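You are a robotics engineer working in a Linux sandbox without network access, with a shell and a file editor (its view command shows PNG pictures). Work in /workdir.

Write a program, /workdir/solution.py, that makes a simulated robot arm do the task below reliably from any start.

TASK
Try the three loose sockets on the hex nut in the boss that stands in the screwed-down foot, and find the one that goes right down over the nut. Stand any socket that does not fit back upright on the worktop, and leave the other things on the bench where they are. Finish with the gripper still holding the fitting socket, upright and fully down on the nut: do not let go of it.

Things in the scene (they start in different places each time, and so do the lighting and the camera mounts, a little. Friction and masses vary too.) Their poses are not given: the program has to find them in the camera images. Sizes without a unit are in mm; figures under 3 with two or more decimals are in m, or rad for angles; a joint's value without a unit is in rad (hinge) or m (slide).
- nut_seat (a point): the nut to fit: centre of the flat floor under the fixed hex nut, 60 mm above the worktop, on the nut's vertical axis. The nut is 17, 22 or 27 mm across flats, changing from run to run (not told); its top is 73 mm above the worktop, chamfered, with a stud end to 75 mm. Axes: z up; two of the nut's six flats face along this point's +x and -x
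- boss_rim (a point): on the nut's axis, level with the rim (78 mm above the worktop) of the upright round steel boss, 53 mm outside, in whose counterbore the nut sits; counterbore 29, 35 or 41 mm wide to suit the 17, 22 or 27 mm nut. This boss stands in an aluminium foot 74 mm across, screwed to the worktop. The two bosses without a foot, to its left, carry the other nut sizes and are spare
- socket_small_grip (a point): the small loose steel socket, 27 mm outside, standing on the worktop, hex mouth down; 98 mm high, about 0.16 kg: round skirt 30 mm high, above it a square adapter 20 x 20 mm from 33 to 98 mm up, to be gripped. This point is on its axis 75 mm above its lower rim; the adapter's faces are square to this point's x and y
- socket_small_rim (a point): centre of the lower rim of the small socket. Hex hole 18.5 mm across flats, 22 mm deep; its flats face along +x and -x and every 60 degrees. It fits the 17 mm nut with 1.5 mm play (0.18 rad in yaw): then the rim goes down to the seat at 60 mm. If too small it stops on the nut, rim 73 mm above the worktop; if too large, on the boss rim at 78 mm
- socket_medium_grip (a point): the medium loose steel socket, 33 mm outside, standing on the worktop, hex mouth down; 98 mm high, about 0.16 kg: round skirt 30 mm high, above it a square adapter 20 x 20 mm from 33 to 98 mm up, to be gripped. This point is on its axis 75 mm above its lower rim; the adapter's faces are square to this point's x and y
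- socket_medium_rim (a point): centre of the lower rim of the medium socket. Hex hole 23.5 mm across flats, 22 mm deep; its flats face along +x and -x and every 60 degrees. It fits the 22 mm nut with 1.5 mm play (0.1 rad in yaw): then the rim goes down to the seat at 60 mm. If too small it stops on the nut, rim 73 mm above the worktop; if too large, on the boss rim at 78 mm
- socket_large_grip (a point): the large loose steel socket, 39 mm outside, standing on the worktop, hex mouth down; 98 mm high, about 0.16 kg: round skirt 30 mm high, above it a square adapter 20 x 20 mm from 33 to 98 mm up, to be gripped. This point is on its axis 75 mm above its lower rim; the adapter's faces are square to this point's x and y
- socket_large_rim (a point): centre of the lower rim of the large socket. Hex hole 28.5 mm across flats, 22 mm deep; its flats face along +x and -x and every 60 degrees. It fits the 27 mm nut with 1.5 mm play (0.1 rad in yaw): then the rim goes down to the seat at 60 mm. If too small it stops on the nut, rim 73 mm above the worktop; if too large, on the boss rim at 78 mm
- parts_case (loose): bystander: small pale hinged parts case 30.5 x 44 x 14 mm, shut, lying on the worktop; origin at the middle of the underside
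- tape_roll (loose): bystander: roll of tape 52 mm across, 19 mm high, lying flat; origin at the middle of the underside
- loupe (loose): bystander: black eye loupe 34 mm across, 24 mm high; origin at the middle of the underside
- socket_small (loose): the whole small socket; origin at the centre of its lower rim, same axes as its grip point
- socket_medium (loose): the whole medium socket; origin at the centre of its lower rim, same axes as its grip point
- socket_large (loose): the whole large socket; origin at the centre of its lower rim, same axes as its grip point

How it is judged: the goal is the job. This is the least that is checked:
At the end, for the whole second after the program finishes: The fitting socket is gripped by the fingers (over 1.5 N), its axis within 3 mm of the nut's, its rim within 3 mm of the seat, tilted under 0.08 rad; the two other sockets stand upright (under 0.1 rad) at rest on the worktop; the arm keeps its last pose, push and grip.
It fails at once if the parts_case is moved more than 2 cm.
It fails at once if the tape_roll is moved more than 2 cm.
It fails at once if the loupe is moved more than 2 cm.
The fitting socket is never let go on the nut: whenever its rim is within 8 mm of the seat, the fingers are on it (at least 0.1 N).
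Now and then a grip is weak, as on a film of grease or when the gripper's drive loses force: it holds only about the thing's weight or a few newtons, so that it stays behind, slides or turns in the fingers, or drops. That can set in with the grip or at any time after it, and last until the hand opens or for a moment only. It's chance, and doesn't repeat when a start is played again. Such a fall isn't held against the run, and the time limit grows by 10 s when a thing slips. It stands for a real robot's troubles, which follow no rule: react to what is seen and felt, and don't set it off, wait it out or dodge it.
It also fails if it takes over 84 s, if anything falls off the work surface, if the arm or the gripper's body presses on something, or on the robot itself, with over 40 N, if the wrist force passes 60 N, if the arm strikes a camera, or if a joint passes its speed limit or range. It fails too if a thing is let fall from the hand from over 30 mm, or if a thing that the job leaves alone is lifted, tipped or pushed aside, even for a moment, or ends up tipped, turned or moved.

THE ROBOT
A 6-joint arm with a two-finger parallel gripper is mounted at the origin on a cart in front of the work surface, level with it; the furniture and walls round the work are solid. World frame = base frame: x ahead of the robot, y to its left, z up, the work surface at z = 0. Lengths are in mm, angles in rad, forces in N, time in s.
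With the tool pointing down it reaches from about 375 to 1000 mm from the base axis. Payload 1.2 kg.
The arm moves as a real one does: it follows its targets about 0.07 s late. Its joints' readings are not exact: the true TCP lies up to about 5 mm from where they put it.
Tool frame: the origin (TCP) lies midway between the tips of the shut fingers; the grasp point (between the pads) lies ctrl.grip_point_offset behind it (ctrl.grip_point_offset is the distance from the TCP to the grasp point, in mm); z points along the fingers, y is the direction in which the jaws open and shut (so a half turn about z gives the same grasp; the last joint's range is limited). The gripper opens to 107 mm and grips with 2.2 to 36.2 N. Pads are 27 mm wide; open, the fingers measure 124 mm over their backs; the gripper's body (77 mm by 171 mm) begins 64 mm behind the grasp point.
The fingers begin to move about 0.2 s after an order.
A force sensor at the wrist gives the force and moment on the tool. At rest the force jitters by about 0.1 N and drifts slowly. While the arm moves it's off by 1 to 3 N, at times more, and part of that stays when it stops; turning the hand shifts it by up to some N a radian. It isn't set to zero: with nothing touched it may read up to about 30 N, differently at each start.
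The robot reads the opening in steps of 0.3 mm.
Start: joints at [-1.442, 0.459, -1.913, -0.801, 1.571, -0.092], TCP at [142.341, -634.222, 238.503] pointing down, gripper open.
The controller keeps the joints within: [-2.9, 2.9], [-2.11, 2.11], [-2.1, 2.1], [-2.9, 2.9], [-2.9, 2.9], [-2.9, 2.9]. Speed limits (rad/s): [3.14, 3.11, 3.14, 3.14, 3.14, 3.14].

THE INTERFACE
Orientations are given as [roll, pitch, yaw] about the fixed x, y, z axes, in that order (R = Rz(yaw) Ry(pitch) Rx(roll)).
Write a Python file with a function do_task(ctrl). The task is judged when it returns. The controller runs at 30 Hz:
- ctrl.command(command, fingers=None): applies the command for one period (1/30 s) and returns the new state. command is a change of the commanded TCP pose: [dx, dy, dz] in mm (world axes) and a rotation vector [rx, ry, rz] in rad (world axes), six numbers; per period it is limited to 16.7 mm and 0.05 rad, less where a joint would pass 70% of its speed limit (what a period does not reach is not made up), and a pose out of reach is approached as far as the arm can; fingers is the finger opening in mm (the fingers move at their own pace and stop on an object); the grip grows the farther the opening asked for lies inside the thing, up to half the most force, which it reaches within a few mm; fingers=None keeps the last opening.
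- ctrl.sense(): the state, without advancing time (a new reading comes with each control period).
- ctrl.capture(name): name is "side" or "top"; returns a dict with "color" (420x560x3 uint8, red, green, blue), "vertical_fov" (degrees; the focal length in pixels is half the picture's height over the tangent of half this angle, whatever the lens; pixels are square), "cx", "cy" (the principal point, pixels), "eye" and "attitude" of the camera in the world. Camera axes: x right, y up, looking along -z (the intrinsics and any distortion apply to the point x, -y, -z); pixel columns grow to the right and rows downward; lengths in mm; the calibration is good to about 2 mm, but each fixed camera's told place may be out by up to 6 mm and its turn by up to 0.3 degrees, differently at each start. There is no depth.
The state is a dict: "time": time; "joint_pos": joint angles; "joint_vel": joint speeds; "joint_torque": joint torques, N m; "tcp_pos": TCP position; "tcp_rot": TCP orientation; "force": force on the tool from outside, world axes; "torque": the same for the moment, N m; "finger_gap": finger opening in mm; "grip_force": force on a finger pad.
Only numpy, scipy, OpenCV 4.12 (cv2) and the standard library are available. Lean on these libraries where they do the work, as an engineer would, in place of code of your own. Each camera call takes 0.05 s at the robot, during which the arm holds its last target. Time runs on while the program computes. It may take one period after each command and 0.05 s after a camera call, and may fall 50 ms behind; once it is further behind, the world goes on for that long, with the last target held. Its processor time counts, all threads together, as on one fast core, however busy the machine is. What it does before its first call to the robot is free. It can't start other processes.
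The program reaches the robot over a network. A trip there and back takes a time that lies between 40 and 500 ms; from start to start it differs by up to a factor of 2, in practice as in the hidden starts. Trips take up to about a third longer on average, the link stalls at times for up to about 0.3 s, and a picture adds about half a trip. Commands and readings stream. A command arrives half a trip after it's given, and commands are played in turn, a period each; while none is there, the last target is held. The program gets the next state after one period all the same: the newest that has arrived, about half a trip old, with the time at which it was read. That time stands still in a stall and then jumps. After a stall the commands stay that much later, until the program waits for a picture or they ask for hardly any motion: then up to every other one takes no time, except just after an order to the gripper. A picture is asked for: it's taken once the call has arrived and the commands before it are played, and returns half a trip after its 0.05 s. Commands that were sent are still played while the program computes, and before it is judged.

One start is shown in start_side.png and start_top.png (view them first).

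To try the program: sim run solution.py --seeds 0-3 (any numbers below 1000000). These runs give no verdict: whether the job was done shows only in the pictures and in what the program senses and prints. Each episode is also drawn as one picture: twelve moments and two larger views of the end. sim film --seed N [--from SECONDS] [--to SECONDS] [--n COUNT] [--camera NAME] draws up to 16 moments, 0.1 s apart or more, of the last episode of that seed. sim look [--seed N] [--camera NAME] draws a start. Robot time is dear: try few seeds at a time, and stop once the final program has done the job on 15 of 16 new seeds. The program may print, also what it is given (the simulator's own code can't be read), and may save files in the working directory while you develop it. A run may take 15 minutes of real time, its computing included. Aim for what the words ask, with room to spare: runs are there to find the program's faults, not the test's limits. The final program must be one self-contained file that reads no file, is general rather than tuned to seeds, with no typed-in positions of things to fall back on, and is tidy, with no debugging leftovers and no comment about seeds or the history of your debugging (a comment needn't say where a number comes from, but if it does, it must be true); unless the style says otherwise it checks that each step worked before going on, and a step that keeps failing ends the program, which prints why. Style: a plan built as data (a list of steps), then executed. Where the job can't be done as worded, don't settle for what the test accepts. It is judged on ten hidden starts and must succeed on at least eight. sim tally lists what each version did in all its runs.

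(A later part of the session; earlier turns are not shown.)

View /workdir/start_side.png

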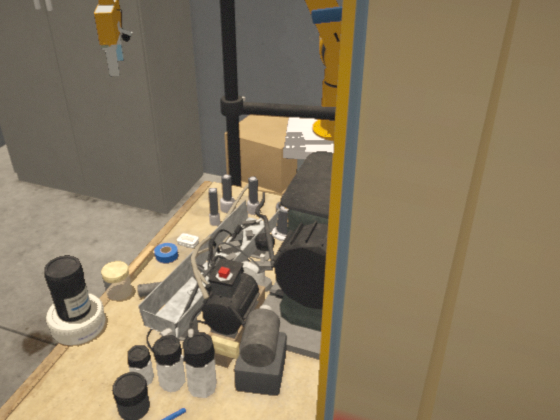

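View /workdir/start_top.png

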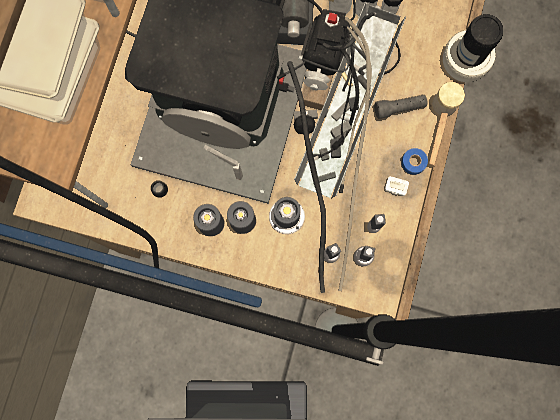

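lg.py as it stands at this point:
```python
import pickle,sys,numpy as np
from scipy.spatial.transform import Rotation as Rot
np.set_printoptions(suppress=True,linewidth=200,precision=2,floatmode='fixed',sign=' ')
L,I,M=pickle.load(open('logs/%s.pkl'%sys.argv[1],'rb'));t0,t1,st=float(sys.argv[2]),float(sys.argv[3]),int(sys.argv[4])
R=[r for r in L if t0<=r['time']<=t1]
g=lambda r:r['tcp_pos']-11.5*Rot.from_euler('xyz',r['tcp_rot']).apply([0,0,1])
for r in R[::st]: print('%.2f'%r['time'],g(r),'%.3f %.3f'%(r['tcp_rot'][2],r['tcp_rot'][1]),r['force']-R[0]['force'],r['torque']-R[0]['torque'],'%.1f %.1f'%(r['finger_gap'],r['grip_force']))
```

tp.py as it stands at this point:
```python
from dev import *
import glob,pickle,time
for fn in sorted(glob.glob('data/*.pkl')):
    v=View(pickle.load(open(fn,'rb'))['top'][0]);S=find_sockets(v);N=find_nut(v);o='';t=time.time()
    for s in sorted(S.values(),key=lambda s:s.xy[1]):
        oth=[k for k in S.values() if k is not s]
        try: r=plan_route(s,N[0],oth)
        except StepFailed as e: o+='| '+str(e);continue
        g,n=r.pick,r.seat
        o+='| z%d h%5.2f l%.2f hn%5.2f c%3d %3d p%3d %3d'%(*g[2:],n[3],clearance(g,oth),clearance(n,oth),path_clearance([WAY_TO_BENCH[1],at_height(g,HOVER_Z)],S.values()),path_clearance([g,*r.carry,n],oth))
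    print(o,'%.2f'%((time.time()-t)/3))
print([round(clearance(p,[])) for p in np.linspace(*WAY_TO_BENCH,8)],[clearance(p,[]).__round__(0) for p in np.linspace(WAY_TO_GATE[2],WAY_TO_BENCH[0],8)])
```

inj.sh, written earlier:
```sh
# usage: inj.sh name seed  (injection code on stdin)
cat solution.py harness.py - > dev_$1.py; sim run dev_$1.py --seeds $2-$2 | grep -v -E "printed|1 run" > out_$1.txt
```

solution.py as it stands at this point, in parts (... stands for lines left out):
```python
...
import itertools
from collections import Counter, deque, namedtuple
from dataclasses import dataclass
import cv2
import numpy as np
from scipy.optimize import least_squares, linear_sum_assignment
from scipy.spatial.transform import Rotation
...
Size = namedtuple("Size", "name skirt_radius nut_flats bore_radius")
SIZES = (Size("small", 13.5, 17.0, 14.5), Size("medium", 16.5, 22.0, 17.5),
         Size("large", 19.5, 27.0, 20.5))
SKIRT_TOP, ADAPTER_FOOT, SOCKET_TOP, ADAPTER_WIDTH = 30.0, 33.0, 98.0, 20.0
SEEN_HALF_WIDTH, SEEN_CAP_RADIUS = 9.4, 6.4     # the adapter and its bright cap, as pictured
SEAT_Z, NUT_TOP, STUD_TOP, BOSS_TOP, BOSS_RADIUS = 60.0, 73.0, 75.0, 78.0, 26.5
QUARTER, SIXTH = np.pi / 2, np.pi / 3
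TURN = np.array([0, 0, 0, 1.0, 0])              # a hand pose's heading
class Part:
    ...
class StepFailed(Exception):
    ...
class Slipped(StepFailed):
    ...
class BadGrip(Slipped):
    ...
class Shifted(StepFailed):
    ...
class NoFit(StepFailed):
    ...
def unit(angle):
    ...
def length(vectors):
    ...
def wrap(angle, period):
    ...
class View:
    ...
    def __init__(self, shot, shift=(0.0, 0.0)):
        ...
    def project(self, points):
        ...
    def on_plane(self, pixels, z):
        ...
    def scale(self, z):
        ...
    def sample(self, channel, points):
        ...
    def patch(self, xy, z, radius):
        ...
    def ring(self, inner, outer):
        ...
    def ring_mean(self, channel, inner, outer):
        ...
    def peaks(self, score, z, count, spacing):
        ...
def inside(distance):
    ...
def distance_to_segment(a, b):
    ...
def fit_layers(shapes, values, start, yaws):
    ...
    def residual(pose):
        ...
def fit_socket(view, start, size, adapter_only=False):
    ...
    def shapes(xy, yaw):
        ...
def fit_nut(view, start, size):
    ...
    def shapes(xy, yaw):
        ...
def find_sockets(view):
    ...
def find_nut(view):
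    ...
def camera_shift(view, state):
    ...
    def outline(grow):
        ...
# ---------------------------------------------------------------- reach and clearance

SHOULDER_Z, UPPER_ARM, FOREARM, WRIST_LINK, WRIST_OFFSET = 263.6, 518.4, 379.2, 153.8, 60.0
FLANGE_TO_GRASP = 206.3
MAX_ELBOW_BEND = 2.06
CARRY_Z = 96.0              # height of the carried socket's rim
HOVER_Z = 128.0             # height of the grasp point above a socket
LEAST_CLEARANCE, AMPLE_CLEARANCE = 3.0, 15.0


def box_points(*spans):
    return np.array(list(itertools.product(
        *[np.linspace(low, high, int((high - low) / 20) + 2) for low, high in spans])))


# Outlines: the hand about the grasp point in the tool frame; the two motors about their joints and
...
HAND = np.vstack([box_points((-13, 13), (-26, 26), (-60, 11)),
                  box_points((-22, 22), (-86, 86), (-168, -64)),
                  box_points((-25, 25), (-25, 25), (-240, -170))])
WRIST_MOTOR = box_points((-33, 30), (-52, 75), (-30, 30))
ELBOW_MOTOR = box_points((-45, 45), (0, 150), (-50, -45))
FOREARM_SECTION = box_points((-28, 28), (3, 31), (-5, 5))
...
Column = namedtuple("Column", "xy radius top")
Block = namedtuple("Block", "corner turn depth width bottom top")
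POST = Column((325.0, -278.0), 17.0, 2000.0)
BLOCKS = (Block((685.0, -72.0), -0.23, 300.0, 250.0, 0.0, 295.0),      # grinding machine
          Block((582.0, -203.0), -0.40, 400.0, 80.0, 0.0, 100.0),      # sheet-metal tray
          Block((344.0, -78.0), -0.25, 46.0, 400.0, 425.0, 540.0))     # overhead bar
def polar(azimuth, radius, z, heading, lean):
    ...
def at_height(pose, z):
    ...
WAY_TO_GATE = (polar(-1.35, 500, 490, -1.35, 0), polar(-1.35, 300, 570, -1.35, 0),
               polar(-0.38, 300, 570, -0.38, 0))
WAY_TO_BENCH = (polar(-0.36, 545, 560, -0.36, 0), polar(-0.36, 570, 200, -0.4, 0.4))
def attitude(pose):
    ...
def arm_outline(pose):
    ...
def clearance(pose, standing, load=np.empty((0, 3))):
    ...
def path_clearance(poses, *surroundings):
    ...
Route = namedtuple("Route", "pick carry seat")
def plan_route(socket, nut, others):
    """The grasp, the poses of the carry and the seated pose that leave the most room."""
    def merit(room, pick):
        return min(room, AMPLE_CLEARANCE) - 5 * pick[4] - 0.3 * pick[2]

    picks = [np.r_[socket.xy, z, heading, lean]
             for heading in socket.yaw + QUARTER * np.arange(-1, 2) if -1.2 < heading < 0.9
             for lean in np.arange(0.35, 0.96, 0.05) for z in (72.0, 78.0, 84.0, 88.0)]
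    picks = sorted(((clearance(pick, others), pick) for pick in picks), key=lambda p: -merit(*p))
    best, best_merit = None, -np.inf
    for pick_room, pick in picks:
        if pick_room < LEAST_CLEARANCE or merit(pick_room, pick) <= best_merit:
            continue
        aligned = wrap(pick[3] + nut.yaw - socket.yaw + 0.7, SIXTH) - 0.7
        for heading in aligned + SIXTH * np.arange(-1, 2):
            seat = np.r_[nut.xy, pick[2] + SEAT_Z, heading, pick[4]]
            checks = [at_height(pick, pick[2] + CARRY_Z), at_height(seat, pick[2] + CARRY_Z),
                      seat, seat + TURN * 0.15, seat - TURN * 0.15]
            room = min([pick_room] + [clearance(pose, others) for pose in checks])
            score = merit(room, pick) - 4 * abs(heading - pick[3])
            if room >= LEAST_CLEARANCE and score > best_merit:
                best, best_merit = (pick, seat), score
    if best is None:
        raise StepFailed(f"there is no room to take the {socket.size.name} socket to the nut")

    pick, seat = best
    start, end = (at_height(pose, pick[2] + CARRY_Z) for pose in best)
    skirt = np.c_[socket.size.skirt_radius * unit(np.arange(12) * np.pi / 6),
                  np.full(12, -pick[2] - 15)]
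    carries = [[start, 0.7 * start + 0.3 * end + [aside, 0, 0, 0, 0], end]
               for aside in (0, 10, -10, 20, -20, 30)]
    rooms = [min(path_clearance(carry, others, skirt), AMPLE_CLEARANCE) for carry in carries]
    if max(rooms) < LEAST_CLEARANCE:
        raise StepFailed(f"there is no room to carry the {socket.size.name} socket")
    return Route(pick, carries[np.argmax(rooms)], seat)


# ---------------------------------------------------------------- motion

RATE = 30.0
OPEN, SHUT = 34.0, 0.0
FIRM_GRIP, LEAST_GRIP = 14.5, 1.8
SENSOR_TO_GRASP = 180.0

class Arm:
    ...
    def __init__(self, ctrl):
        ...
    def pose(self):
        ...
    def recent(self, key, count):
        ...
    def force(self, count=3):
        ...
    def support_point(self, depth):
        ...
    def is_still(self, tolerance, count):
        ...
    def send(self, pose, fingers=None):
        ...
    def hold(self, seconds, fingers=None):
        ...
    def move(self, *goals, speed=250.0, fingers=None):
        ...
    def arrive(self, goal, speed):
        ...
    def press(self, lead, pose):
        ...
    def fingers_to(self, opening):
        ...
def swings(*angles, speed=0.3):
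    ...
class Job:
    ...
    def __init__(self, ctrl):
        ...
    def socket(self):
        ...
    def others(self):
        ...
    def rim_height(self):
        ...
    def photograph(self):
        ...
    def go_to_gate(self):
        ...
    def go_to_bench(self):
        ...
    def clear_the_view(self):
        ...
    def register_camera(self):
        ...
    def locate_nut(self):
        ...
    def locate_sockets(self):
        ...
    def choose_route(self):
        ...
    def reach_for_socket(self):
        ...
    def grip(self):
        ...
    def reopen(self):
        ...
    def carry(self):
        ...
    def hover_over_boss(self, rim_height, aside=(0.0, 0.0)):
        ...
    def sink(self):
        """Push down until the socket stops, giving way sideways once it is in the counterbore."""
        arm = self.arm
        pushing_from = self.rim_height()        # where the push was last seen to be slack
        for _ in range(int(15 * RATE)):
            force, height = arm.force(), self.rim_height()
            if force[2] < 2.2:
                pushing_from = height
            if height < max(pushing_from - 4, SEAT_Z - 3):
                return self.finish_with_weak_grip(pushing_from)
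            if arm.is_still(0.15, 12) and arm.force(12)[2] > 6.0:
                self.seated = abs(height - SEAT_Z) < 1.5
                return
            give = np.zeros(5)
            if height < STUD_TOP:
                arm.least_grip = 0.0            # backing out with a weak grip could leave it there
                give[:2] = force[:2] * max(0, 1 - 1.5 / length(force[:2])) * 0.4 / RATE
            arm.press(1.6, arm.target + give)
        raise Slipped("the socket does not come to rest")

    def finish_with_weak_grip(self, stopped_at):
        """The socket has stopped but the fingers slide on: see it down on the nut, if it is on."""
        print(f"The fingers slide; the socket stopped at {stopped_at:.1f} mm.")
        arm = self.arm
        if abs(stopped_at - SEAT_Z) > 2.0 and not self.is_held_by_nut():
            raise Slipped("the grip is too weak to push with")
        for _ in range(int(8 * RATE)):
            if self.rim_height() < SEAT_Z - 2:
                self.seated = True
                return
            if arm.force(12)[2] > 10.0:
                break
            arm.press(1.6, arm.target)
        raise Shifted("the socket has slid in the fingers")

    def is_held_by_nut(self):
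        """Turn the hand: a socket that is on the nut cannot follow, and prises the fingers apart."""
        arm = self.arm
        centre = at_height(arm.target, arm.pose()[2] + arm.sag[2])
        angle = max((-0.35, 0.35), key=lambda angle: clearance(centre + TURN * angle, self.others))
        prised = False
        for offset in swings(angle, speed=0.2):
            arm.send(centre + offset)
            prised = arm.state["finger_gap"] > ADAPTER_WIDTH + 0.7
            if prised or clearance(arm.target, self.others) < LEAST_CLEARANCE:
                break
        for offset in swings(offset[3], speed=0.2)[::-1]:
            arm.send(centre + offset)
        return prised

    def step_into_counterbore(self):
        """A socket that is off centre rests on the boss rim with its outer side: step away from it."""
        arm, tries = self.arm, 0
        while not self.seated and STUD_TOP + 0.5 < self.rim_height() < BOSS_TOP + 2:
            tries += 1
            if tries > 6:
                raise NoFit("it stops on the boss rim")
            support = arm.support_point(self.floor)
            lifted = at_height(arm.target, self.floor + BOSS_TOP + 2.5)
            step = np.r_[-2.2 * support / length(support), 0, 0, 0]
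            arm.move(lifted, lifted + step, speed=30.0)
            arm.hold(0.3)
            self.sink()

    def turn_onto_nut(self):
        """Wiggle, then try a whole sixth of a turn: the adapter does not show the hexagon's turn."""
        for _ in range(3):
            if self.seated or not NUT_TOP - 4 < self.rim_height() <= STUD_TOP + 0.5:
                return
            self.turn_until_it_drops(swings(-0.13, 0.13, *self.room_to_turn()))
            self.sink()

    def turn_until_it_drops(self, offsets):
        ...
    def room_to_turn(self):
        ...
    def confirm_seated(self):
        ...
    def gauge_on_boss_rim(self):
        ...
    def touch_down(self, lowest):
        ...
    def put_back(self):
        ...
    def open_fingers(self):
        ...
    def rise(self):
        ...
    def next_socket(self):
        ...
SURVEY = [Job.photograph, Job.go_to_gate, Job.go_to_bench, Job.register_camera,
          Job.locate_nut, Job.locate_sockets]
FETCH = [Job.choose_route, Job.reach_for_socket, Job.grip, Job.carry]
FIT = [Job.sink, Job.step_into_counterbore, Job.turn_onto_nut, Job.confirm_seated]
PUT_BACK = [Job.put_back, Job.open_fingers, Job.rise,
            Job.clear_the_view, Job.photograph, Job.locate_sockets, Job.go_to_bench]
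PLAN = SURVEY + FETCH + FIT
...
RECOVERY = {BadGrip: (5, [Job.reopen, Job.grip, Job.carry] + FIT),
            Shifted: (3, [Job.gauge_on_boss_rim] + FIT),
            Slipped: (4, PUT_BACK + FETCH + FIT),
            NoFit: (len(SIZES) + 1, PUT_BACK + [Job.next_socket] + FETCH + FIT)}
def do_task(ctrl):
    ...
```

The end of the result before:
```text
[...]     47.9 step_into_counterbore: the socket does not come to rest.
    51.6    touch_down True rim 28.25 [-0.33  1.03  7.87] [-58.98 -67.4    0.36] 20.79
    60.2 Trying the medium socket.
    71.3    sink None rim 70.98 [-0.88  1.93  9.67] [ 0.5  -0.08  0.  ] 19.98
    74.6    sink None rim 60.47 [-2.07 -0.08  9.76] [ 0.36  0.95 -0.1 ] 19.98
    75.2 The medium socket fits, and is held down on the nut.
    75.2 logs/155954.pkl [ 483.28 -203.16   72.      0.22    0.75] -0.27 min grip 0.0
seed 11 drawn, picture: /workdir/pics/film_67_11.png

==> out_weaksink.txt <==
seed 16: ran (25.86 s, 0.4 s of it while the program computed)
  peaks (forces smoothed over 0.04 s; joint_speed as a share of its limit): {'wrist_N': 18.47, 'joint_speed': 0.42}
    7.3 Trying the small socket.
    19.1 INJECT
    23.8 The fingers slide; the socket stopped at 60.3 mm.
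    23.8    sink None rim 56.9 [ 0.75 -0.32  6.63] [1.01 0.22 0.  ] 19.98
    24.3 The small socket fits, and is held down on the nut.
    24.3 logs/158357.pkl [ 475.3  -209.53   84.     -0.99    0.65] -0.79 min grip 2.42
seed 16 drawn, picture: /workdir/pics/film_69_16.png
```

```bash
cd /workdir; python3 lg.py 156754 10.3 16.6 4 | cut -c1-70,90-; python3 - <<'E'
s=open('solution.py').read()
def rep(a,b):
    global s
    assert s.count(a)==1,(s.count(a),a); s=s.replace(a,b)
rep('''            arm.hold(0.3)
            self.sink()
''','''            arm.hold(0.3)
            if length(arm.force()[:2]) > 3.0:
                arm.move(lifted)
                raise Shifted("the socket is in the counterbore already")
            self.sink()
''')
open('solution.py','w').write(s)
E
rm out_*
bash inj.sh twist 16 <<'E' &
_s=[]
def _hook(a):
    j=_J[0]
    if not _s and len(j.trail)==3 and j.rim_height()<66: _s.append(1); j.floor-=6; print('INJECT'); return a[0],19.99
    return a
E
bash inj.sh alias 11 <<'E' &
_s=[]
_fn=find_nut
def find_nut(v):
    m,c=_fn(v); m[0].yaw+=.25; return m,c
def _hook(a):
    j=_J[0]
    if not _s and len(j.trail)==3 and j.rim_height()<74: _s.append(1); j.floor-=7; print('INJECT')
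    return a
E
wait; tail -n 40 out_*.txt
```

```text
10.30 [ 474.63 -271.44   72.65] 0.134 0.499 [ 0.00  0.00  0.00] [ 0.000.0
10.46 [ 474.55 -271.43   72.58] 0.134 0.499 [ 0.08 -0.04  0.10] [ 0.010.0
10.58 [ 474.54 -271.43   72.40] 0.134 0.500 [-0.38  0.53  2.43] [ 0.0818.0
10.71 [ 474.62 -271.44   72.42] 0.134 0.500 [-0.59  0.40  2.34] [ 0.0218.0
10.85 [ 474.72 -271.33   72.19] 0.134 0.500 [ 0.30 -0.19  0.58] [-0.077.9
10.97 [ 474.78 -271.29   71.13] 0.134 0.500 [ 0.26 -0.37  0.03] [-0.067.9
11.12 [ 474.79 -271.26   70.46] 0.135 0.500 [ 0.43 -0.87  0.15] [-0.067.9
11.25 [ 475.01 -271.25   69.84] 0.134 0.500 [ 0.30 -0.18  0.95] [ 0.017.9
11.39 [ 474.84 -271.15   68.81] 0.135 0.500 [ 0.28 -0.60  0.30] [-0.067.9
11.52 [ 474.79 -271.11   68.77] 0.135 0.500 [ 0.54 -0.43  0.44] [-0.057.9
11.65 [ 474.58 -270.96   68.66] 0.135 0.500 [ 0.00 -0.19  0.08] [ 0.010.0
11.77 [ 474.55 -270.94   68.64] 0.135 0.500 [ 0.25 -0.17 -0.03] [ 0.010.0
11.89 [ 474.58 -270.92   68.66] 0.135 0.500 [ 0.11 -0.09 -0.12] [ 0.010.0
12.05 [ 474.56 -270.94   68.67] 0.135 0.500 [ 0.25 -0.30 -0.05] [ 0.020.0
12.19 [ 474.45 -270.83   69.21] 0.135 0.501 [ 0.47 -0.16 -0.62] [ 0.010.0
12.32 [ 474.65 -270.90   72.32] 0.135 0.499 [-0.39 -0.29 -0.50] [ 0.000.0
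12.45 [ 474.69 -270.97   72.91] 0.135 0.498 [-0.11  0.17 -0.20] [ 0.010.0
12.58 [ 474.66 -271.15   72.93] 0.135 0.498 [ 0.03 -0.16 -0.46] [-0.010.0
12.72 [ 474.75 -271.34   73.01] 0.134 0.498 [ 0.13  0.02 -0.50] [-0.010.0
12.85 [ 474.77 -271.39   72.96] 0.134 0.498 [ 0.13 -0.29 -0.50] [-0.010.0
12.98 [ 474.58 -271.40   71.80] 0.135 0.500 [ 0.10 -0.15 -0.15] [ 0.010.0
13.12 [ 474.51 -271.40   71.57] 0.134 0.500 [ 0.23 -0.11 -0.13] [ 0.000.0
13.25 [ 474.52 -271.42   71.58] 0.134 0.501 [ 0.08  0.18  1.00] [ 0.1018.1
13.36 [ 474.51 -271.41   71.58] 0.134 0.501 [ 0.22 -0.02  1.08] [ 0.1018.1
13.51 [ 474.54 -271.36   71.58] 0.134 0.501 [ 0.12 -0.12  0.24] [ 0.054.7
13.65 [ 474.70 -271.40   71.18] 0.134 0.500 [ 0.03  0.11  0.57] [ 0.114.6
13.78 [ 474.87 -271.40   69.56] 0.134 0.500 [ 0.11 -0.20 -0.05] [ 0.034.6
13.89 [ 474.91 -271.43   69.33] 0.134 0.500 [-0.05  0.20  0.14] [ 0.104.6
14.05 [ 474.90 -271.40   68.16] 0.134 0.500 [ 0.09 -0.92 -0.01] [-0.034.6
14.16 [ 474.85 -271.38   67.91] 0.134 0.500 [ 0.30 -0.82 -0.09] [-0.064.6
14.32 [ 474.63 -271.23   67.81] 0.135 0.501 [ 0.20 -0.43 -0.42] [ 0.000.0
14.44 [ 474.63 -271.24   67.81] 0.135 0.501 [ 0.27 -0.40 -0.19] [ 0.020.0
14.58 [ 474.65 -271.27   67.82] 0.135 0.501 [ 0.35 -0.46 -0.25] [ 0.010.0
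14.72 [ 474.62 -271.23   67.86] 0.135 0.501 [ 0.19 -1.00 -0.98] [ 0.020.0
14.84 [ 474.43 -270.99   70.16] 0.135 0.500 [ 0.07 -0.07 -0.09] [ 0.010.0
14.98 [ 474.85 -271.15   72.96] 0.135 0.498 [ 0.22 -0.26 -0.15] [ 0.010.0
15.12 [ 474.76 -271.10   72.95] 0.135 0.498 [ 0.03 -0.12 -0.12] [ 0.000.0
15.26 [ 474.71 -271.18   72.95] 0.135 0.498 [-0.16 -0.15 -0.32] [ 0.000.0
15.39 [ 474.66 -271.27   72.94] 0.135 0.498 [-0.04 -0.26 -0.28] [ 0.010.0
15.52 [ 474.62 -271.29   72.04] 0.135 0.500 [ 0.11  0.20 -0.16] [ 0.020.0
15.65 [ 474.48 -271.27   71.58] 0.135 0.500 [ 0.02 -0.12 -0.13] [ 0.010.0
15.78 [ 474.51 -271.36   71.62] 0.134 0.500 [ 0.23  0.35 -0.01] [ 0.0518.1
15.92 [ 474.54 -271.37   71.64] 0.134 0.500 [-0.00  0.17  0.15] [ 0.0618.1
16.03 [ 474.54 -271.38   71.63] 0.134 0.500 [ 0.07  0.22  0.17] [ 0.0718.1
16.17 [ 474.68 -271.57   71.53] 0.134 0.500 [-0.83  2.19 11.58] [ 0.4718.1
16.32 [ 475.39 -272.27   71.50] 0.133 0.499 [-1.93  2.15 15.94] [ 0.4818.1
16.45 [ 475.41 -272.27   71.50] 0.133 0.499 [-2.09  2.20 16.02] [ 0.5118.1
16.57 [ 474.90 -271.64   71.81] 0.134 0.500 [ 0.36 -0.52 -1.97] [ 0.0718.1
==> out_alias.txt <==
seed 11: ran (36.68 s, 0.45 s of it while the program computed)
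  peaks (forces smoothed over 0.04 s; joint_speed as a share of its limit): {'wrist_N': 20.36, 'joint_speed': 0.42}
    7.2 Trying the medium socket.
    18.7 INJECT
    20.0    sink None rim 78.27 [-1.7   1.9   8.58] [ 0.8  -0.26  0.  ] 19.98
    20.9 step_into_counterbore: the socket is in the counterbore already.
    25.0    touch_down True rim 85.47 [-1.87  0.1   7.62] [ 8.18 -1.97  0.  ] 19.98
    28.5    sink None rim 70.58 [-3.09  0.85 13.71] [ 0.84 -0.42  0.  ] 19.98
    34.6    sink None rim 60.01 [-4.65  1.77 15.18] [1.42 1.12 0.63] 19.98
    35.2 The medium socket fits, and is held down on the nut.
    35.2 logs/155954.pkl [ 472.43 -208.49   72.      0.09    0.55] -1.07 min grip 18.0
seed 11 drawn, picture: /workdir/pics/film_74_11.png

==> out_twist.txt <==
seed 16: ran (40.12 s, 0.59 s of it while the program computed)
  peaks (forces smoothed over 0.04 s; joint_speed as a share of its limit): {'wrist_N': 18.47, 'joint_speed': 0.42}
    7.3 Trying the small socket.
    20.2 INJECT
    22.9 The fingers slide; the socket stopped at 66.3 mm.
    26.5    is_held_by_nut False rim 62.57 [-0.05  0.67 -0.22] [ 1.01  0.56 -0.06] 19.98
    26.5 sink: the grip is too weak to push with.
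    33.1    touch_down False rim 2.51 [ 0.03 -0.63  0.29] [-70.8  -64.2   -0.21] 19.98
    38.1 locate_sockets: a socket stands on or against the boss.
    38.1 Giving up.
    38.1 logs/158357.pkl [ 475.3  -209.53   84.     -0.99    0.65] -0.79 min grip 0.0
seed 16 drawn, picture: /workdir/pics/film_73_16.png
```

```bash
cd /workdir; python3 lg.py 158357 22.5 34 5
```

View /workdir/pics/film_73_16.png

```text
22.52 [ 547.22 -144.85  141.97] -0.788 0.649 [ 0.00  0.00  0.00] [ 0.00  0.00  0.00] 20.0 1.4
22.68 [ 547.18 -144.84  141.17] -0.788 0.649 [-0.17  0.02  0.17] [ 0.01  0.00  0.01] 20.0 1.6
22.85 [ 547.17 -144.83  140.79] -0.788 0.649 [ 0.33  0.01 -0.09] [ 0.01  0.00 -0.01] 20.0 1.6
22.98 [ 547.16 -144.79  140.12] -0.788 0.649 [ 0.08 -0.14  0.26] [ 0.00 -0.01 -0.00] 20.0 1.5
23.18 [ 547.14 -144.77  139.51] -0.788 0.649 [ 0.20  0.01  0.14] [-0.01 -0.01 -0.01] 20.0 1.5
23.34 [ 546.84 -143.96  139.57] -0.802 0.651 [ 0.58 -0.48 -2.34] [-0.22 -0.24 -0.01] 20.0 0.6
23.50 [ 546.74 -144.11  139.79] -0.834 0.651 [ 0.95 -0.04 -4.38] [-0.29 -0.44 -0.08] 20.0 1.5
23.68 [ 546.91 -144.44  140.38] -0.871 0.650 [ 1.34  0.62 -4.03] [-0.19 -0.41 -0.14] 20.0 2.1
23.82 [ 547.00 -144.52  140.60] -0.900 0.650 [ 0.73  1.43 -4.03] [-0.13 -0.41 -0.15] 20.0 2.5
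23.99 [ 547.03 -144.62  140.69] -0.934 0.650 [-0.16  1.29 -4.04] [-0.10 -0.39 -0.14] 20.0 2.7
24.18 [ 546.98 -144.65  140.71] -0.972 0.650 [ 0.01  1.31 -3.96] [-0.07 -0.30 -0.06] 20.0 3.5
24.33 [ 547.02 -144.74  140.69] -1.003 0.649 [ 0.73  1.48 -4.04] [-0.09 -0.32 -0.02] 20.0 5.0
24.51 [ 547.03 -144.77  140.74] -1.038 0.649 [-0.35  1.52 -4.90] [-0.08 -0.30  0.04] 20.2 6.3
24.68 [ 547.04 -144.78  140.72] -1.073 0.649 [-0.01  2.16 -4.38] [-0.11 -0.28  0.06] 20.2 7.6
24.85 [ 547.05 -144.80  140.73] -1.107 0.649 [-0.21  1.60 -4.64] [-0.12 -0.25  0.09] 20.2 8.1
25.00 [ 546.96 -144.84  140.73] -1.135 0.649 [ 0.18  1.66 -5.29] [-0.13 -0.37  0.03] 20.2 8.5
25.18 [ 546.77 -145.21  140.83] -1.110 0.649 [ 1.24  1.37 -9.24] [-0.75 -0.80 -0.34] 20.2 4.9
25.35 [ 546.98 -145.24  140.96] -1.075 0.648 [-0.09  0.26 -8.52] [-0.65 -0.58 -0.16] 20.0 4.1
25.52 [ 547.16 -145.06  141.04] -1.041 0.649 [ 0.43  0.47 -6.67] [-0.54 -0.48 -0.14] 20.0 2.5
25.68 [ 547.30 -144.94  141.08] -1.007 0.649 [-0.07  0.02 -5.27] [-0.41 -0.39 -0.09] 20.0 1.9
25.85 [ 547.33 -144.88  141.09] -0.973 0.649 [ 0.16  0.87 -4.59] [-0.31 -0.30 -0.08] 20.0 1.8
26.01 [ 547.35 -144.86  141.06] -0.941 0.649 [ 0.34  0.37 -3.78] [-0.25 -0.29 -0.08] 20.0 1.9
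26.16 [ 547.30 -144.81  140.89] -0.911 0.649 [ 0.73  0.94 -4.17] [-0.30 -0.42 -0.12] 20.0 2.1
26.32 [ 547.23 -144.78  140.79] -0.877 0.649 [ 1.25  0.81 -4.33] [-0.30 -0.44 -0.13] 20.0 2.1
26.52 [ 547.14 -144.77  140.76] -0.838 0.649 [ 0.55  0.31 -4.68] [-0.29 -0.44 -0.09] 20.0 2.0
26.68 [ 547.06 -144.78  140.74] -0.805 0.649 [ 0.30  1.00 -4.22] [-0.29 -0.40 -0.07] 20.0 1.9
26.86 [ 546.87 -144.45  141.46] -0.788 0.651 [ 1.30  0.91 -4.70] [-0.31 -0.54 -0.09] 20.0 1.9
27.02 [ 546.79 -144.47  150.73] -0.788 0.652 [-0.00  0.77 -4.97] [-0.31 -0.44 -0.06] 20.0 1.6
27.18 [ 547.16 -144.73  166.77] -0.787 0.649 [-0.07 -0.50 -3.87] [-0.31 -0.24  0.01] 20.0 0.6
27.31 [ 547.40 -144.83  176.58] -0.787 0.647 [-0.34  1.31 -4.08] [-0.25 -0.25 -0.01] 20.0 0.3
27.52 [ 547.18 -145.12  181.38] -0.788 0.648 [ 0.64  0.73 -2.83] [-0.21 -0.23 -0.03] 20.0 0.0
27.64 [ 543.82 -147.70  180.27] -0.796 0.649 [ 1.47  2.33 -2.33] [-0.16 -0.28 -0.08] 20.0 0.0
27.85 [ 516.41 -172.15  180.29] -0.874 0.650 [ 1.56  1.41 -3.24] [-0.21 -0.17 -0.04] 20.0 0.0
28.02 [ 497.25 -190.30  181.26] -0.930 0.648 [-1.90  0.61 -2.43] [-0.26 -0.13 -0.01] 20.0 0.0
28.18 [ 491.28 -195.48  180.35] -0.948 0.649 [ 0.09  0.64 -3.09] [-0.18 -0.22 -0.11] 20.0 0.0
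28.35 [ 476.45 -208.46  180.52] -0.990 0.649 [-0.02  0.24 -1.66] [-0.24 -0.13 -0.04] 20.0 0.0
28.50 [ 475.69 -210.98  178.53] -0.994 0.644 [-0.36 -0.09 -1.69] [-0.17 -0.15 -0.08] 20.0 0.0
28.68 [ 475.61 -210.11  154.43] -0.993 0.646 [-1.31  0.14 -2.60] [-0.18 -0.17 -0.09] 20.0 0.0
28.84 [ 475.09 -209.67  127.20] -0.994 0.649 [-0.15  1.77 -3.45] [-0.21 -0.17 -0.07] 20.0 0.0
28.99 [ 474.64 -209.32  109.79] -0.995 0.652 [ 0.02  0.18 -3.90] [-0.22 -0.17 -0.07] 20.0 0.0
29.17 [ 475.05 -209.64  107.97] -0.994 0.650 [-0.33  0.77 -2.35] [-0.20 -0.16 -0.10] 20.0 0.0
29.34 [ 475.30 -209.78  108.95] -0.994 0.648 [-0.22  0.46 -2.98] [-0.20 -0.18 -0.08] 20.0 0.0
29.51 [ 475.31 -209.79  108.95] -0.994 0.648 [-0.25  0.46 -2.84] [-0.20 -0.18 -0.08] 20.0 0.0
29.68 [ 475.31 -209.79  108.96] -0.994 0.648 [-0.39  0.43 -2.89] [-0.21 -0.18 -0.08] 20.0 0.0
29.83 [ 475.43 -209.84  108.96] -0.994 0.648 [-0.73  0.79 -2.70] [-0.19 -0.16 -0.08] 20.0 0.0
29.98 [ 475.73 -209.89  107.54] -0.994 0.648 [ 0.59  0.30 -2.25] [-0.20 -0.17 -0.08] 20.0 0.0
30.18 [ 475.64 -209.79  106.29] -0.994 0.650 [-0.58 -0.09 -2.69] [-0.20 -0.16 -0.07] 20.0 0.0
30.34 [ 475.52 -209.70  104.82] -0.994 0.650 [-0.70  0.20 -3.10] [-0.19 -0.16 -0.05] 20.0 0.0
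30.52 [ 475.31 -209.54  103.30] -0.994 0.651 [-0.68  0.33 -2.22] [-0.19 -0.17 -0.07] 20.0 0.0
30.68 [ 475.41 -209.61  101.96] -0.994 0.650 [-0.05 -0.50 -2.51] [-0.19 -0.16 -0.07] 20.0 0.0
30.82 [ 475.23 -209.48  100.43] -0.994 0.651 [-0.35 -0.05 -2.64] [-0.20 -0.16 -0.07] 20.0 0.0
31.01 [ 475.41 -209.60   99.10] -0.994 0.650 [ 0.18  0.05 -2.61] [-0.19 -0.16 -0.08] 20.0 0.0
31.18 [ 475.24 -209.49   97.40] -0.994 0.651 [-0.38  0.53 -2.26] [-0.19 -0.15 -0.08] 20.0 0.0
31.31 [ 475.39 -209.61   96.62] -0.994 0.650 [-0.51  0.38 -2.70] [-0.20 -0.16 -0.08] 20.0 0.0
31.51 [ 475.22 -209.50   94.43] -0.994 0.651 [ 0.15  0.61 -2.73] [-0.20 -0.16 -0.07] 20.0 0.0
31.66 [ 475.35 -209.57   93.81] -0.994 0.650 [ 0.14  0.29 -1.89] [-0.20 -0.17 -0.07] 20.0 0.0
31.84 [ 475.22 -209.46   91.50] -0.994 0.651 [-0.06  0.50 -2.45] [-0.19 -0.16 -0.08] 20.0 0.0
32.02 [ 475.42 -209.62   90.78] -0.994 0.650 [ 0.29 -0.08 -2.06] [-0.18 -0.16 -0.07] 20.0 0.0
32.18 [ 475.25 -209.48   88.60] -0.994 0.651 [-0.04 -0.22 -2.41] [-0.21 -0.17 -0.07] 20.0 0.0
32.33 [ 475.34 -209.57   88.03] -0.994 0.650 [-0.33  0.18 -2.50] [-0.19 -0.16 -0.08] 20.0 0.0
32.52 [ 475.27 -209.53   85.74] -0.994 0.651 [-0.52  0.76 -3.00] [-0.21 -0.17 -0.07] 20.0 0.0
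32.64 [ 475.29 -209.54   85.05] -0.994 0.651 [-0.35  0.35 -2.65] [-0.19 -0.16 -0.08] 20.0 0.0
32.83 [ 475.28 -209.52   82.96] -0.994 0.651 [-0.61  0.10 -2.55] [-0.19 -0.14 -0.08] 20.0 0.0
33.02 [ 475.39 -209.61   81.92] -0.994 0.650 [-0.60  0.24 -2.42] [-0.19 -0.16 -0.05] 20.0 0.0
33.18 [ 475.27 -209.51   79.96] -0.994 0.651 [-0.19  0.09 -2.46] [-0.19 -0.15 -0.09] 20.0 0.0
33.32 [ 475.29 -209.52   79.18] -0.994 0.651 [-0.05  0.29 -3.03] [-0.21 -0.17 -0.09] 20.0 0.0
33.52 [ 474.96 -209.29   79.44] -0.994 0.652 [-0.19  0.26 -2.97] [-0.19 -0.17 -0.07] 20.0 0.0
33.66 [ 474.99 -209.30   79.92] -0.994 0.651 [-0.25  0.25 -2.79] [-0.20 -0.17 -0.08] 21.6 0.0
33.82 [ 475.06 -209.37   80.09] -0.994 0.651 [-0.41  0.19 -2.64] [-0.20 -0.17 -0.07] 33.5 0.0
```

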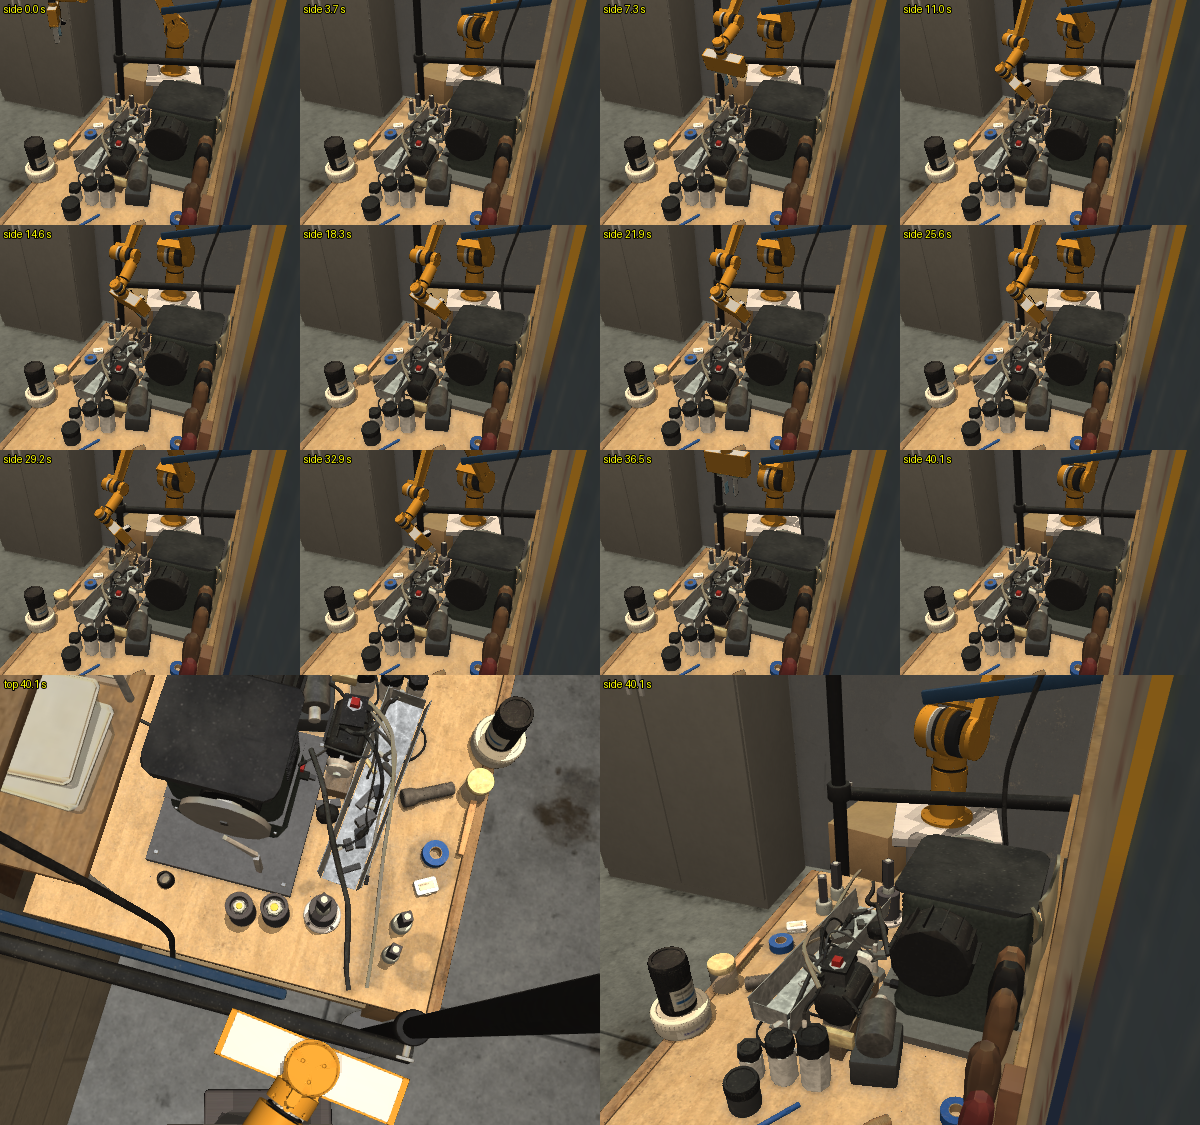

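```bash
cd /workdir; python3 - <<'E'
s=open('solution.py').read()
def rep(a,b):
    global s
    assert s.count(a)==1,(s.count(a),a); s=s.replace(a,b)
a=s.index("    def finish_with_weak_grip");b=s.index("    def step_into_counterbore")
s=s[:a]+'''    def finish_with_weak_grip(self, stopped_at):
        """The socket has stopped but the fingers slide on.

        It can only have hung lower than thought, so below the boss rim it is on the seat or on the
        nut's chamfer. Backing out might leave it there: free it and push it home instead.
        """
        arm = self.arm
        if stopped_at > STUD_TOP + 1:
            raise Slipped("the grip is too weak to push with")
        print(f"The fingers slide along the socket, which stopped at {stopped_at:.1f} mm.")
        home = SEAT_Z - 2
        if stopped_at > NUT_TOP - 4:
            centre = at_height(arm.target, arm.pose()[2] + arm.sag[2])
            for offset in swings(-WIGGLE, WIGGLE, 0.0):
                arm.send(centre + offset)
            home -= stopped_at - self.rim_height()
        for _ in range(int(10 * RATE)):
            if self.rim_height() < home:
                self.seated = True
                return
            if arm.is_still(0.15, 12) and arm.force(12)[2] > 6.0:
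                break
            arm.press(1.6, arm.target)
        self.seated = self.rim_height() < SEAT_Z + 1.5

'''+s[b:]
rep("swings(-0.13, 0.13, *self","swings(-WIGGLE, WIGGLE, *self")
rep("LEAST_CLEARANCE, AMPLE_CLEARANCE = 3.0, 15.0\n","LEAST_CLEARANCE, AMPLE_CLEARANCE = 3.0, 15.0\nWIGGLE = 0.13               # turn to either side that frees a socket caught on the nut\n")
rep("seat + TURN * 0.15, seat - TURN * 0.15]","seat + TURN * WIGGLE, seat - TURN * WIGGLE]")
rep("if force[2] < 2.2:","if force[2] < 1.8:")
open('solution.py','w').write(s)
E
rm out_*
bash inj.sh slidseat 16 <<'E' &
_s=[]
def _hook(a):
    j=_J[0]
    if not _s and len(j.trail)==3 and j.rim_height()<66: _s.append(1); j.floor-=11; print('INJECT'); return a[0],19.97
    return a
E
bash inj.sh weakchamfer 14 <<'E' &
_s=[]
_fn=find_nut
def find_nut(v):
    m,c=_fn(v); m[0].yaw+=.17; return m,c
def _hook(a):
    j=_J[0]
    if not _s and len(j.trail)==3 and j.rim_height()<75: _s.append(1); print('INJECT'); return a[0],19.98
    return a
E
wait; tail -n 40 out_*.txt
cat > tp.py <<'E'
from solution import *
import glob,pickle,time
rng=np.random.default_rng(0);R=[];fail=0
slots=np.array([(530,-291),(472,-268),(475,-206)])
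for i in range(300):
    P=slots+rng.uniform(-9,9,(3,2));S=[Part(z,p,rng.uniform(-.62,.62)) for z,p in zip(rng.permutation(3),P)]
    for s in S: s.size=SIZES[s.size]
    k=i%3;s=S[k];oth=[o for o in S if o is not s];nut=Part(s.size,np.array([547,-133])+rng.uniform(-1,1,2)*[19,23],rng.uniform(-.38,.08))
    try: r=plan_route(s,nut,oth)
    except StepFailed as e: fail+=1;print(k,P.round(),round(s.yaw,2),nut.xy.round(),e);continue
    R.append([clearance(r.pick,oth),path_clearance([WAY_TO_BENCH[1],at_height(r.pick,HOVER_Z)],S),path_clearance([r.pick,*r.carry,r.seat],oth),abs(r.pick[3]-r.seat[3]),r.pick[2]])
print(fail,np.percentile(R,[0,2,10,50,90,100],axis=0).round(1))
E
OMP_NUM_THREADS=1 python3 tp.py
```

```text
==> out_slidseat.txt <==
seed 16: stopped at 0.00 s: the program stopped with an error, or used up its computing time (0.0 s)
  peaks (forces smoothed over 0.04 s; joint_speed as a share of its limit): {'wrist_N': 0.0, 'joint_speed': 0.0}
    Traceback (most recent call last):
      File "/workdir/dev_slidseat.py", line 820, in <module>
        for _n in('is_held_by_nut','touch_down'):_wrap(_n)
                                                 ~~~~~^^^^
      File "/workdir/dev_slidseat.py", line 816, in _wrap
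        f=getattr(Job,n)
    AttributeError: type object 'Job' has no attribute 'is_held_by_nut'

==> out_weakchamfer.txt <==
seed 14: stopped at 0.00 s: the program stopped with an error, or used up its computing time (0.0 s)
  peaks (forces smoothed over 0.04 s; joint_speed as a share of its limit): {'wrist_N': 0.0, 'joint_speed': 0.0}
    Traceback (most recent call last):
      File "/workdir/dev_weakchamfer.py", line 820, in <module>
        for _n in('is_held_by_nut','touch_down'):_wrap(_n)
                                                 ~~~~~^^^^
      File "/workdir/dev_weakchamfer.py", line 816, in _wrap
        f=getattr(Job,n)
    AttributeError: type object 'Job' has no attribute 'is_held_by_nut'
1 [[ 530. -285.]
 [ 466. -262.]
 [ 482. -214.]] 0.58 [ 558. -134.] there is no room to take the medium socket to the nut
1 [[ 531. -288.]
 [ 466. -269.]
 [ 484. -215.]] -0.12 [ 545. -115.] there is no room to carry the medium socket
1 [[ 529. -283.]
 [ 466. -262.]
 [ 480. -213.]] -0.11 [ 556. -116.] there is no room to carry the large socket
1 [[ 533. -298.]
 [ 472. -265.]
 [ 479. -213.]] 0.37 [ 537. -130.] there is no room to carry the large socket
4 [[ 3.2  4.   0.3  0.  72. ]
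 [ 5.   9.5  4.6  0.1 72. ]
 [ 8.1 13.   7.5  0.2 72. ]
 [15.5 13.8 14.8  0.8 72. ]
 [23.1 14.8 21.2  1.5 84. ]
 [34.4 15.2 34.   1.9 88. ]]
```

```bash
cd /workdir; python3 - <<'E'
s=open('solution.py').read()
def rep(a,b):
    global s
    assert s.count(a)==1,(s.count(a),a); s=s.replace(a,b)
rep('''        aligned = wrap(''','''        pick_room = path_clearance([pick, at_height(pick, pick[2] + CARRY_Z)], others)
        aligned = wrap(''')
rep('''            checks = [at_height(pick, pick[2] + CARRY_Z), at_height(seat, pick[2] + CARRY_Z),
                      seat, seat + TURN * WIGGLE, seat - TURN * WIGGLE]
''','''            checks = [*np.linspace(seat, at_height(seat, pick[2] + CARRY_Z), 4),
                      seat + TURN * WIGGLE, seat - TURN * WIGGLE]
''')
a=s.index("    pick, seat = best\n");b=s.index("# ---------------------------------------------------------------- motion")
s=s[:a]+'''    return Route(best[0], plan_carry(*best, socket, others), best[1])


def plan_carry(pick, seat, socket, others):
    """Three poses from above the socket to above the nut: round the others, else over them."""
    skirt = np.c_[socket.size.skirt_radius * unit(np.arange(12) * np.pi / 6),
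                  np.full(12, -pick[2] - 12)]       # with some allowance for sliding down
    for rim_height in (CARRY_Z, CARRY_Z + 25):
        start, end = (at_height(pose, pick[2] + rim_height) for pose in (pick, seat))
        carries = [[start, 0.7 * start + 0.3 * end + [ahead, 0, 0, 0, 0], end]
                   for ahead in (0, 10, -10, 20, -20, 30)]
        rooms = [min(path_clearance(carry, others, skirt), AMPLE_CLEARANCE) for carry in carries]
        if max(rooms) >= 2 * LEAST_CLEARANCE:
            return carries[np.argmax(rooms)]
    raise StepFailed(f"there is no room to carry the {socket.size.name} socket")


'''+s[b:]
open('solution.py','w').write(s)
E
sed -i "s/for _n in('is_held_by_nut','touch_down')/for _n in('touch_down',)/" harness.py
bash inj.sh slidseat 16 <<'E' &
_s=[]
def _hook(a):
    j=_J[0]
    if not _s and len(j.trail)==3 and j.rim_height()<66: _s.append(1); j.floor-=11; print('INJECT'); return a[0],19.97
    return a
E
bash inj.sh weakchamfer 14 <<'E' &
_s=[]
_fn=find_nut
def find_nut(v):
    m,c=_fn(v); m[0].yaw+=.17; return m,c
def _hook(a):
    j=_J[0]
    if not _s and len(j.trail)==3 and j.rim_height()<75: _s.append(1); print('INJECT'); return a[0],19.98
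    return a
E
wait; tail -n 40 out_*.txt; OMP_NUM_THREADS=1 python3 tp.py
```

```text
==> out_slidseat.txt <==
seed 16: ran (64.23 s, 1.1 s of it while the program computed)
  peaks (forces smoothed over 0.04 s; joint_speed as a share of its limit): {'wrist_N': 19.13, 'joint_speed': 0.42}
    7.3 Trying the small socket.
    20.8 INJECT
    23.8 The fingers slide along the socket, which stopped at 71.3 mm.
    26.4    sink None rim 67.35 [-0.06  0.47  6.86] [1.2  0.09 0.  ] 19.98
    26.4 confirm_seated: the socket stops at 67.4 mm.
    31.8    touch_down False rim 65.93 [-0.61 -0.17  5.27] [ 7.56 -1.96  0.  ] 19.98
    31.8 gauge_on_boss_rim: the socket does not land firmly on the boss rim.
    38.8    touch_down False rim 7.52 [0.02 0.06 0.07] [-70.83 -64.24  -0.21] 19.98
    47.8 Trying the small socket.
    62.1    sink None rim 60.32 [-1.39 -0.51 10.75] [1.24 0.3  0.  ] 19.98
    62.7 The small socket fits, and is held down on the nut.
    62.7 logs/158357.pkl [ 474.69 -211.97   88.     -0.99    0.65] -0.79 min grip 0.0
seed 16 drawn, picture: /workdir/pics/film_77_16.png

==> out_weakchamfer.txt <==
seed 14: ran (39.53 s, 1.11 s of it while the program computed)
  peaks (forces smoothed over 0.04 s; joint_speed as a share of its limit): {'wrist_N': 22.76, 'joint_speed': 0.42}
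    7.0 Trying the large socket.
    11.2 grip: the fingers do not hold the socket firmly.
    19.1 INJECT
    20.8 The fingers slide along the socket, which stopped at 71.4 mm.
    23.4    sink None rim 66.95 [-0.76 -0.26  8.14] [ 0.63 -0.42  0.  ] 19.98
    23.4 confirm_seated: the socket stops at 66.9 mm.
    25.5    touch_down True rim 87.08 [ 0.51 -1.95  7.22] [ 8.92 -2.72  0.  ] 20.25
    27.9 sink: the grip is too weak to push with.
    33.3    touch_down False rim -11.79 [0.42 0.06 0.06] [-81.94 -59.76   0.24] 19.98
    37.9 locate_sockets: no group of three standing sockets is to be seen.
    37.9 Giving up.
    37.9 logs/155567.pkl [ 471.4  -207.51   72.     -0.6     0.55] -0.83 min grip 0.0
seed 14 drawn, picture: /workdir/pics/film_78_14.png
1 [[ 530. -285.]
 [ 466. -262.]
 [ 482. -214.]] 0.58 [ 558. -134.] there is no room to take the medium socket to the nut
1 [[ 529. -284.]
 [ 480. -262.]
 [ 468. -210.]] 0.56 [ 541. -136.] there is no room to carry the small socket
2 [[ 3.2  6.1  3.2  0.  72. ]
 [ 5.1  9.7  4.9  0.1 72. ]
 [ 8.2 13.1  7.5  0.2 72. ]
 [15.5 13.8 14.8  0.8 72. ]
 [23.1 14.8 21.2  1.5 84. ]
 [34.4 15.2 34.   1.9 88. ]]
```

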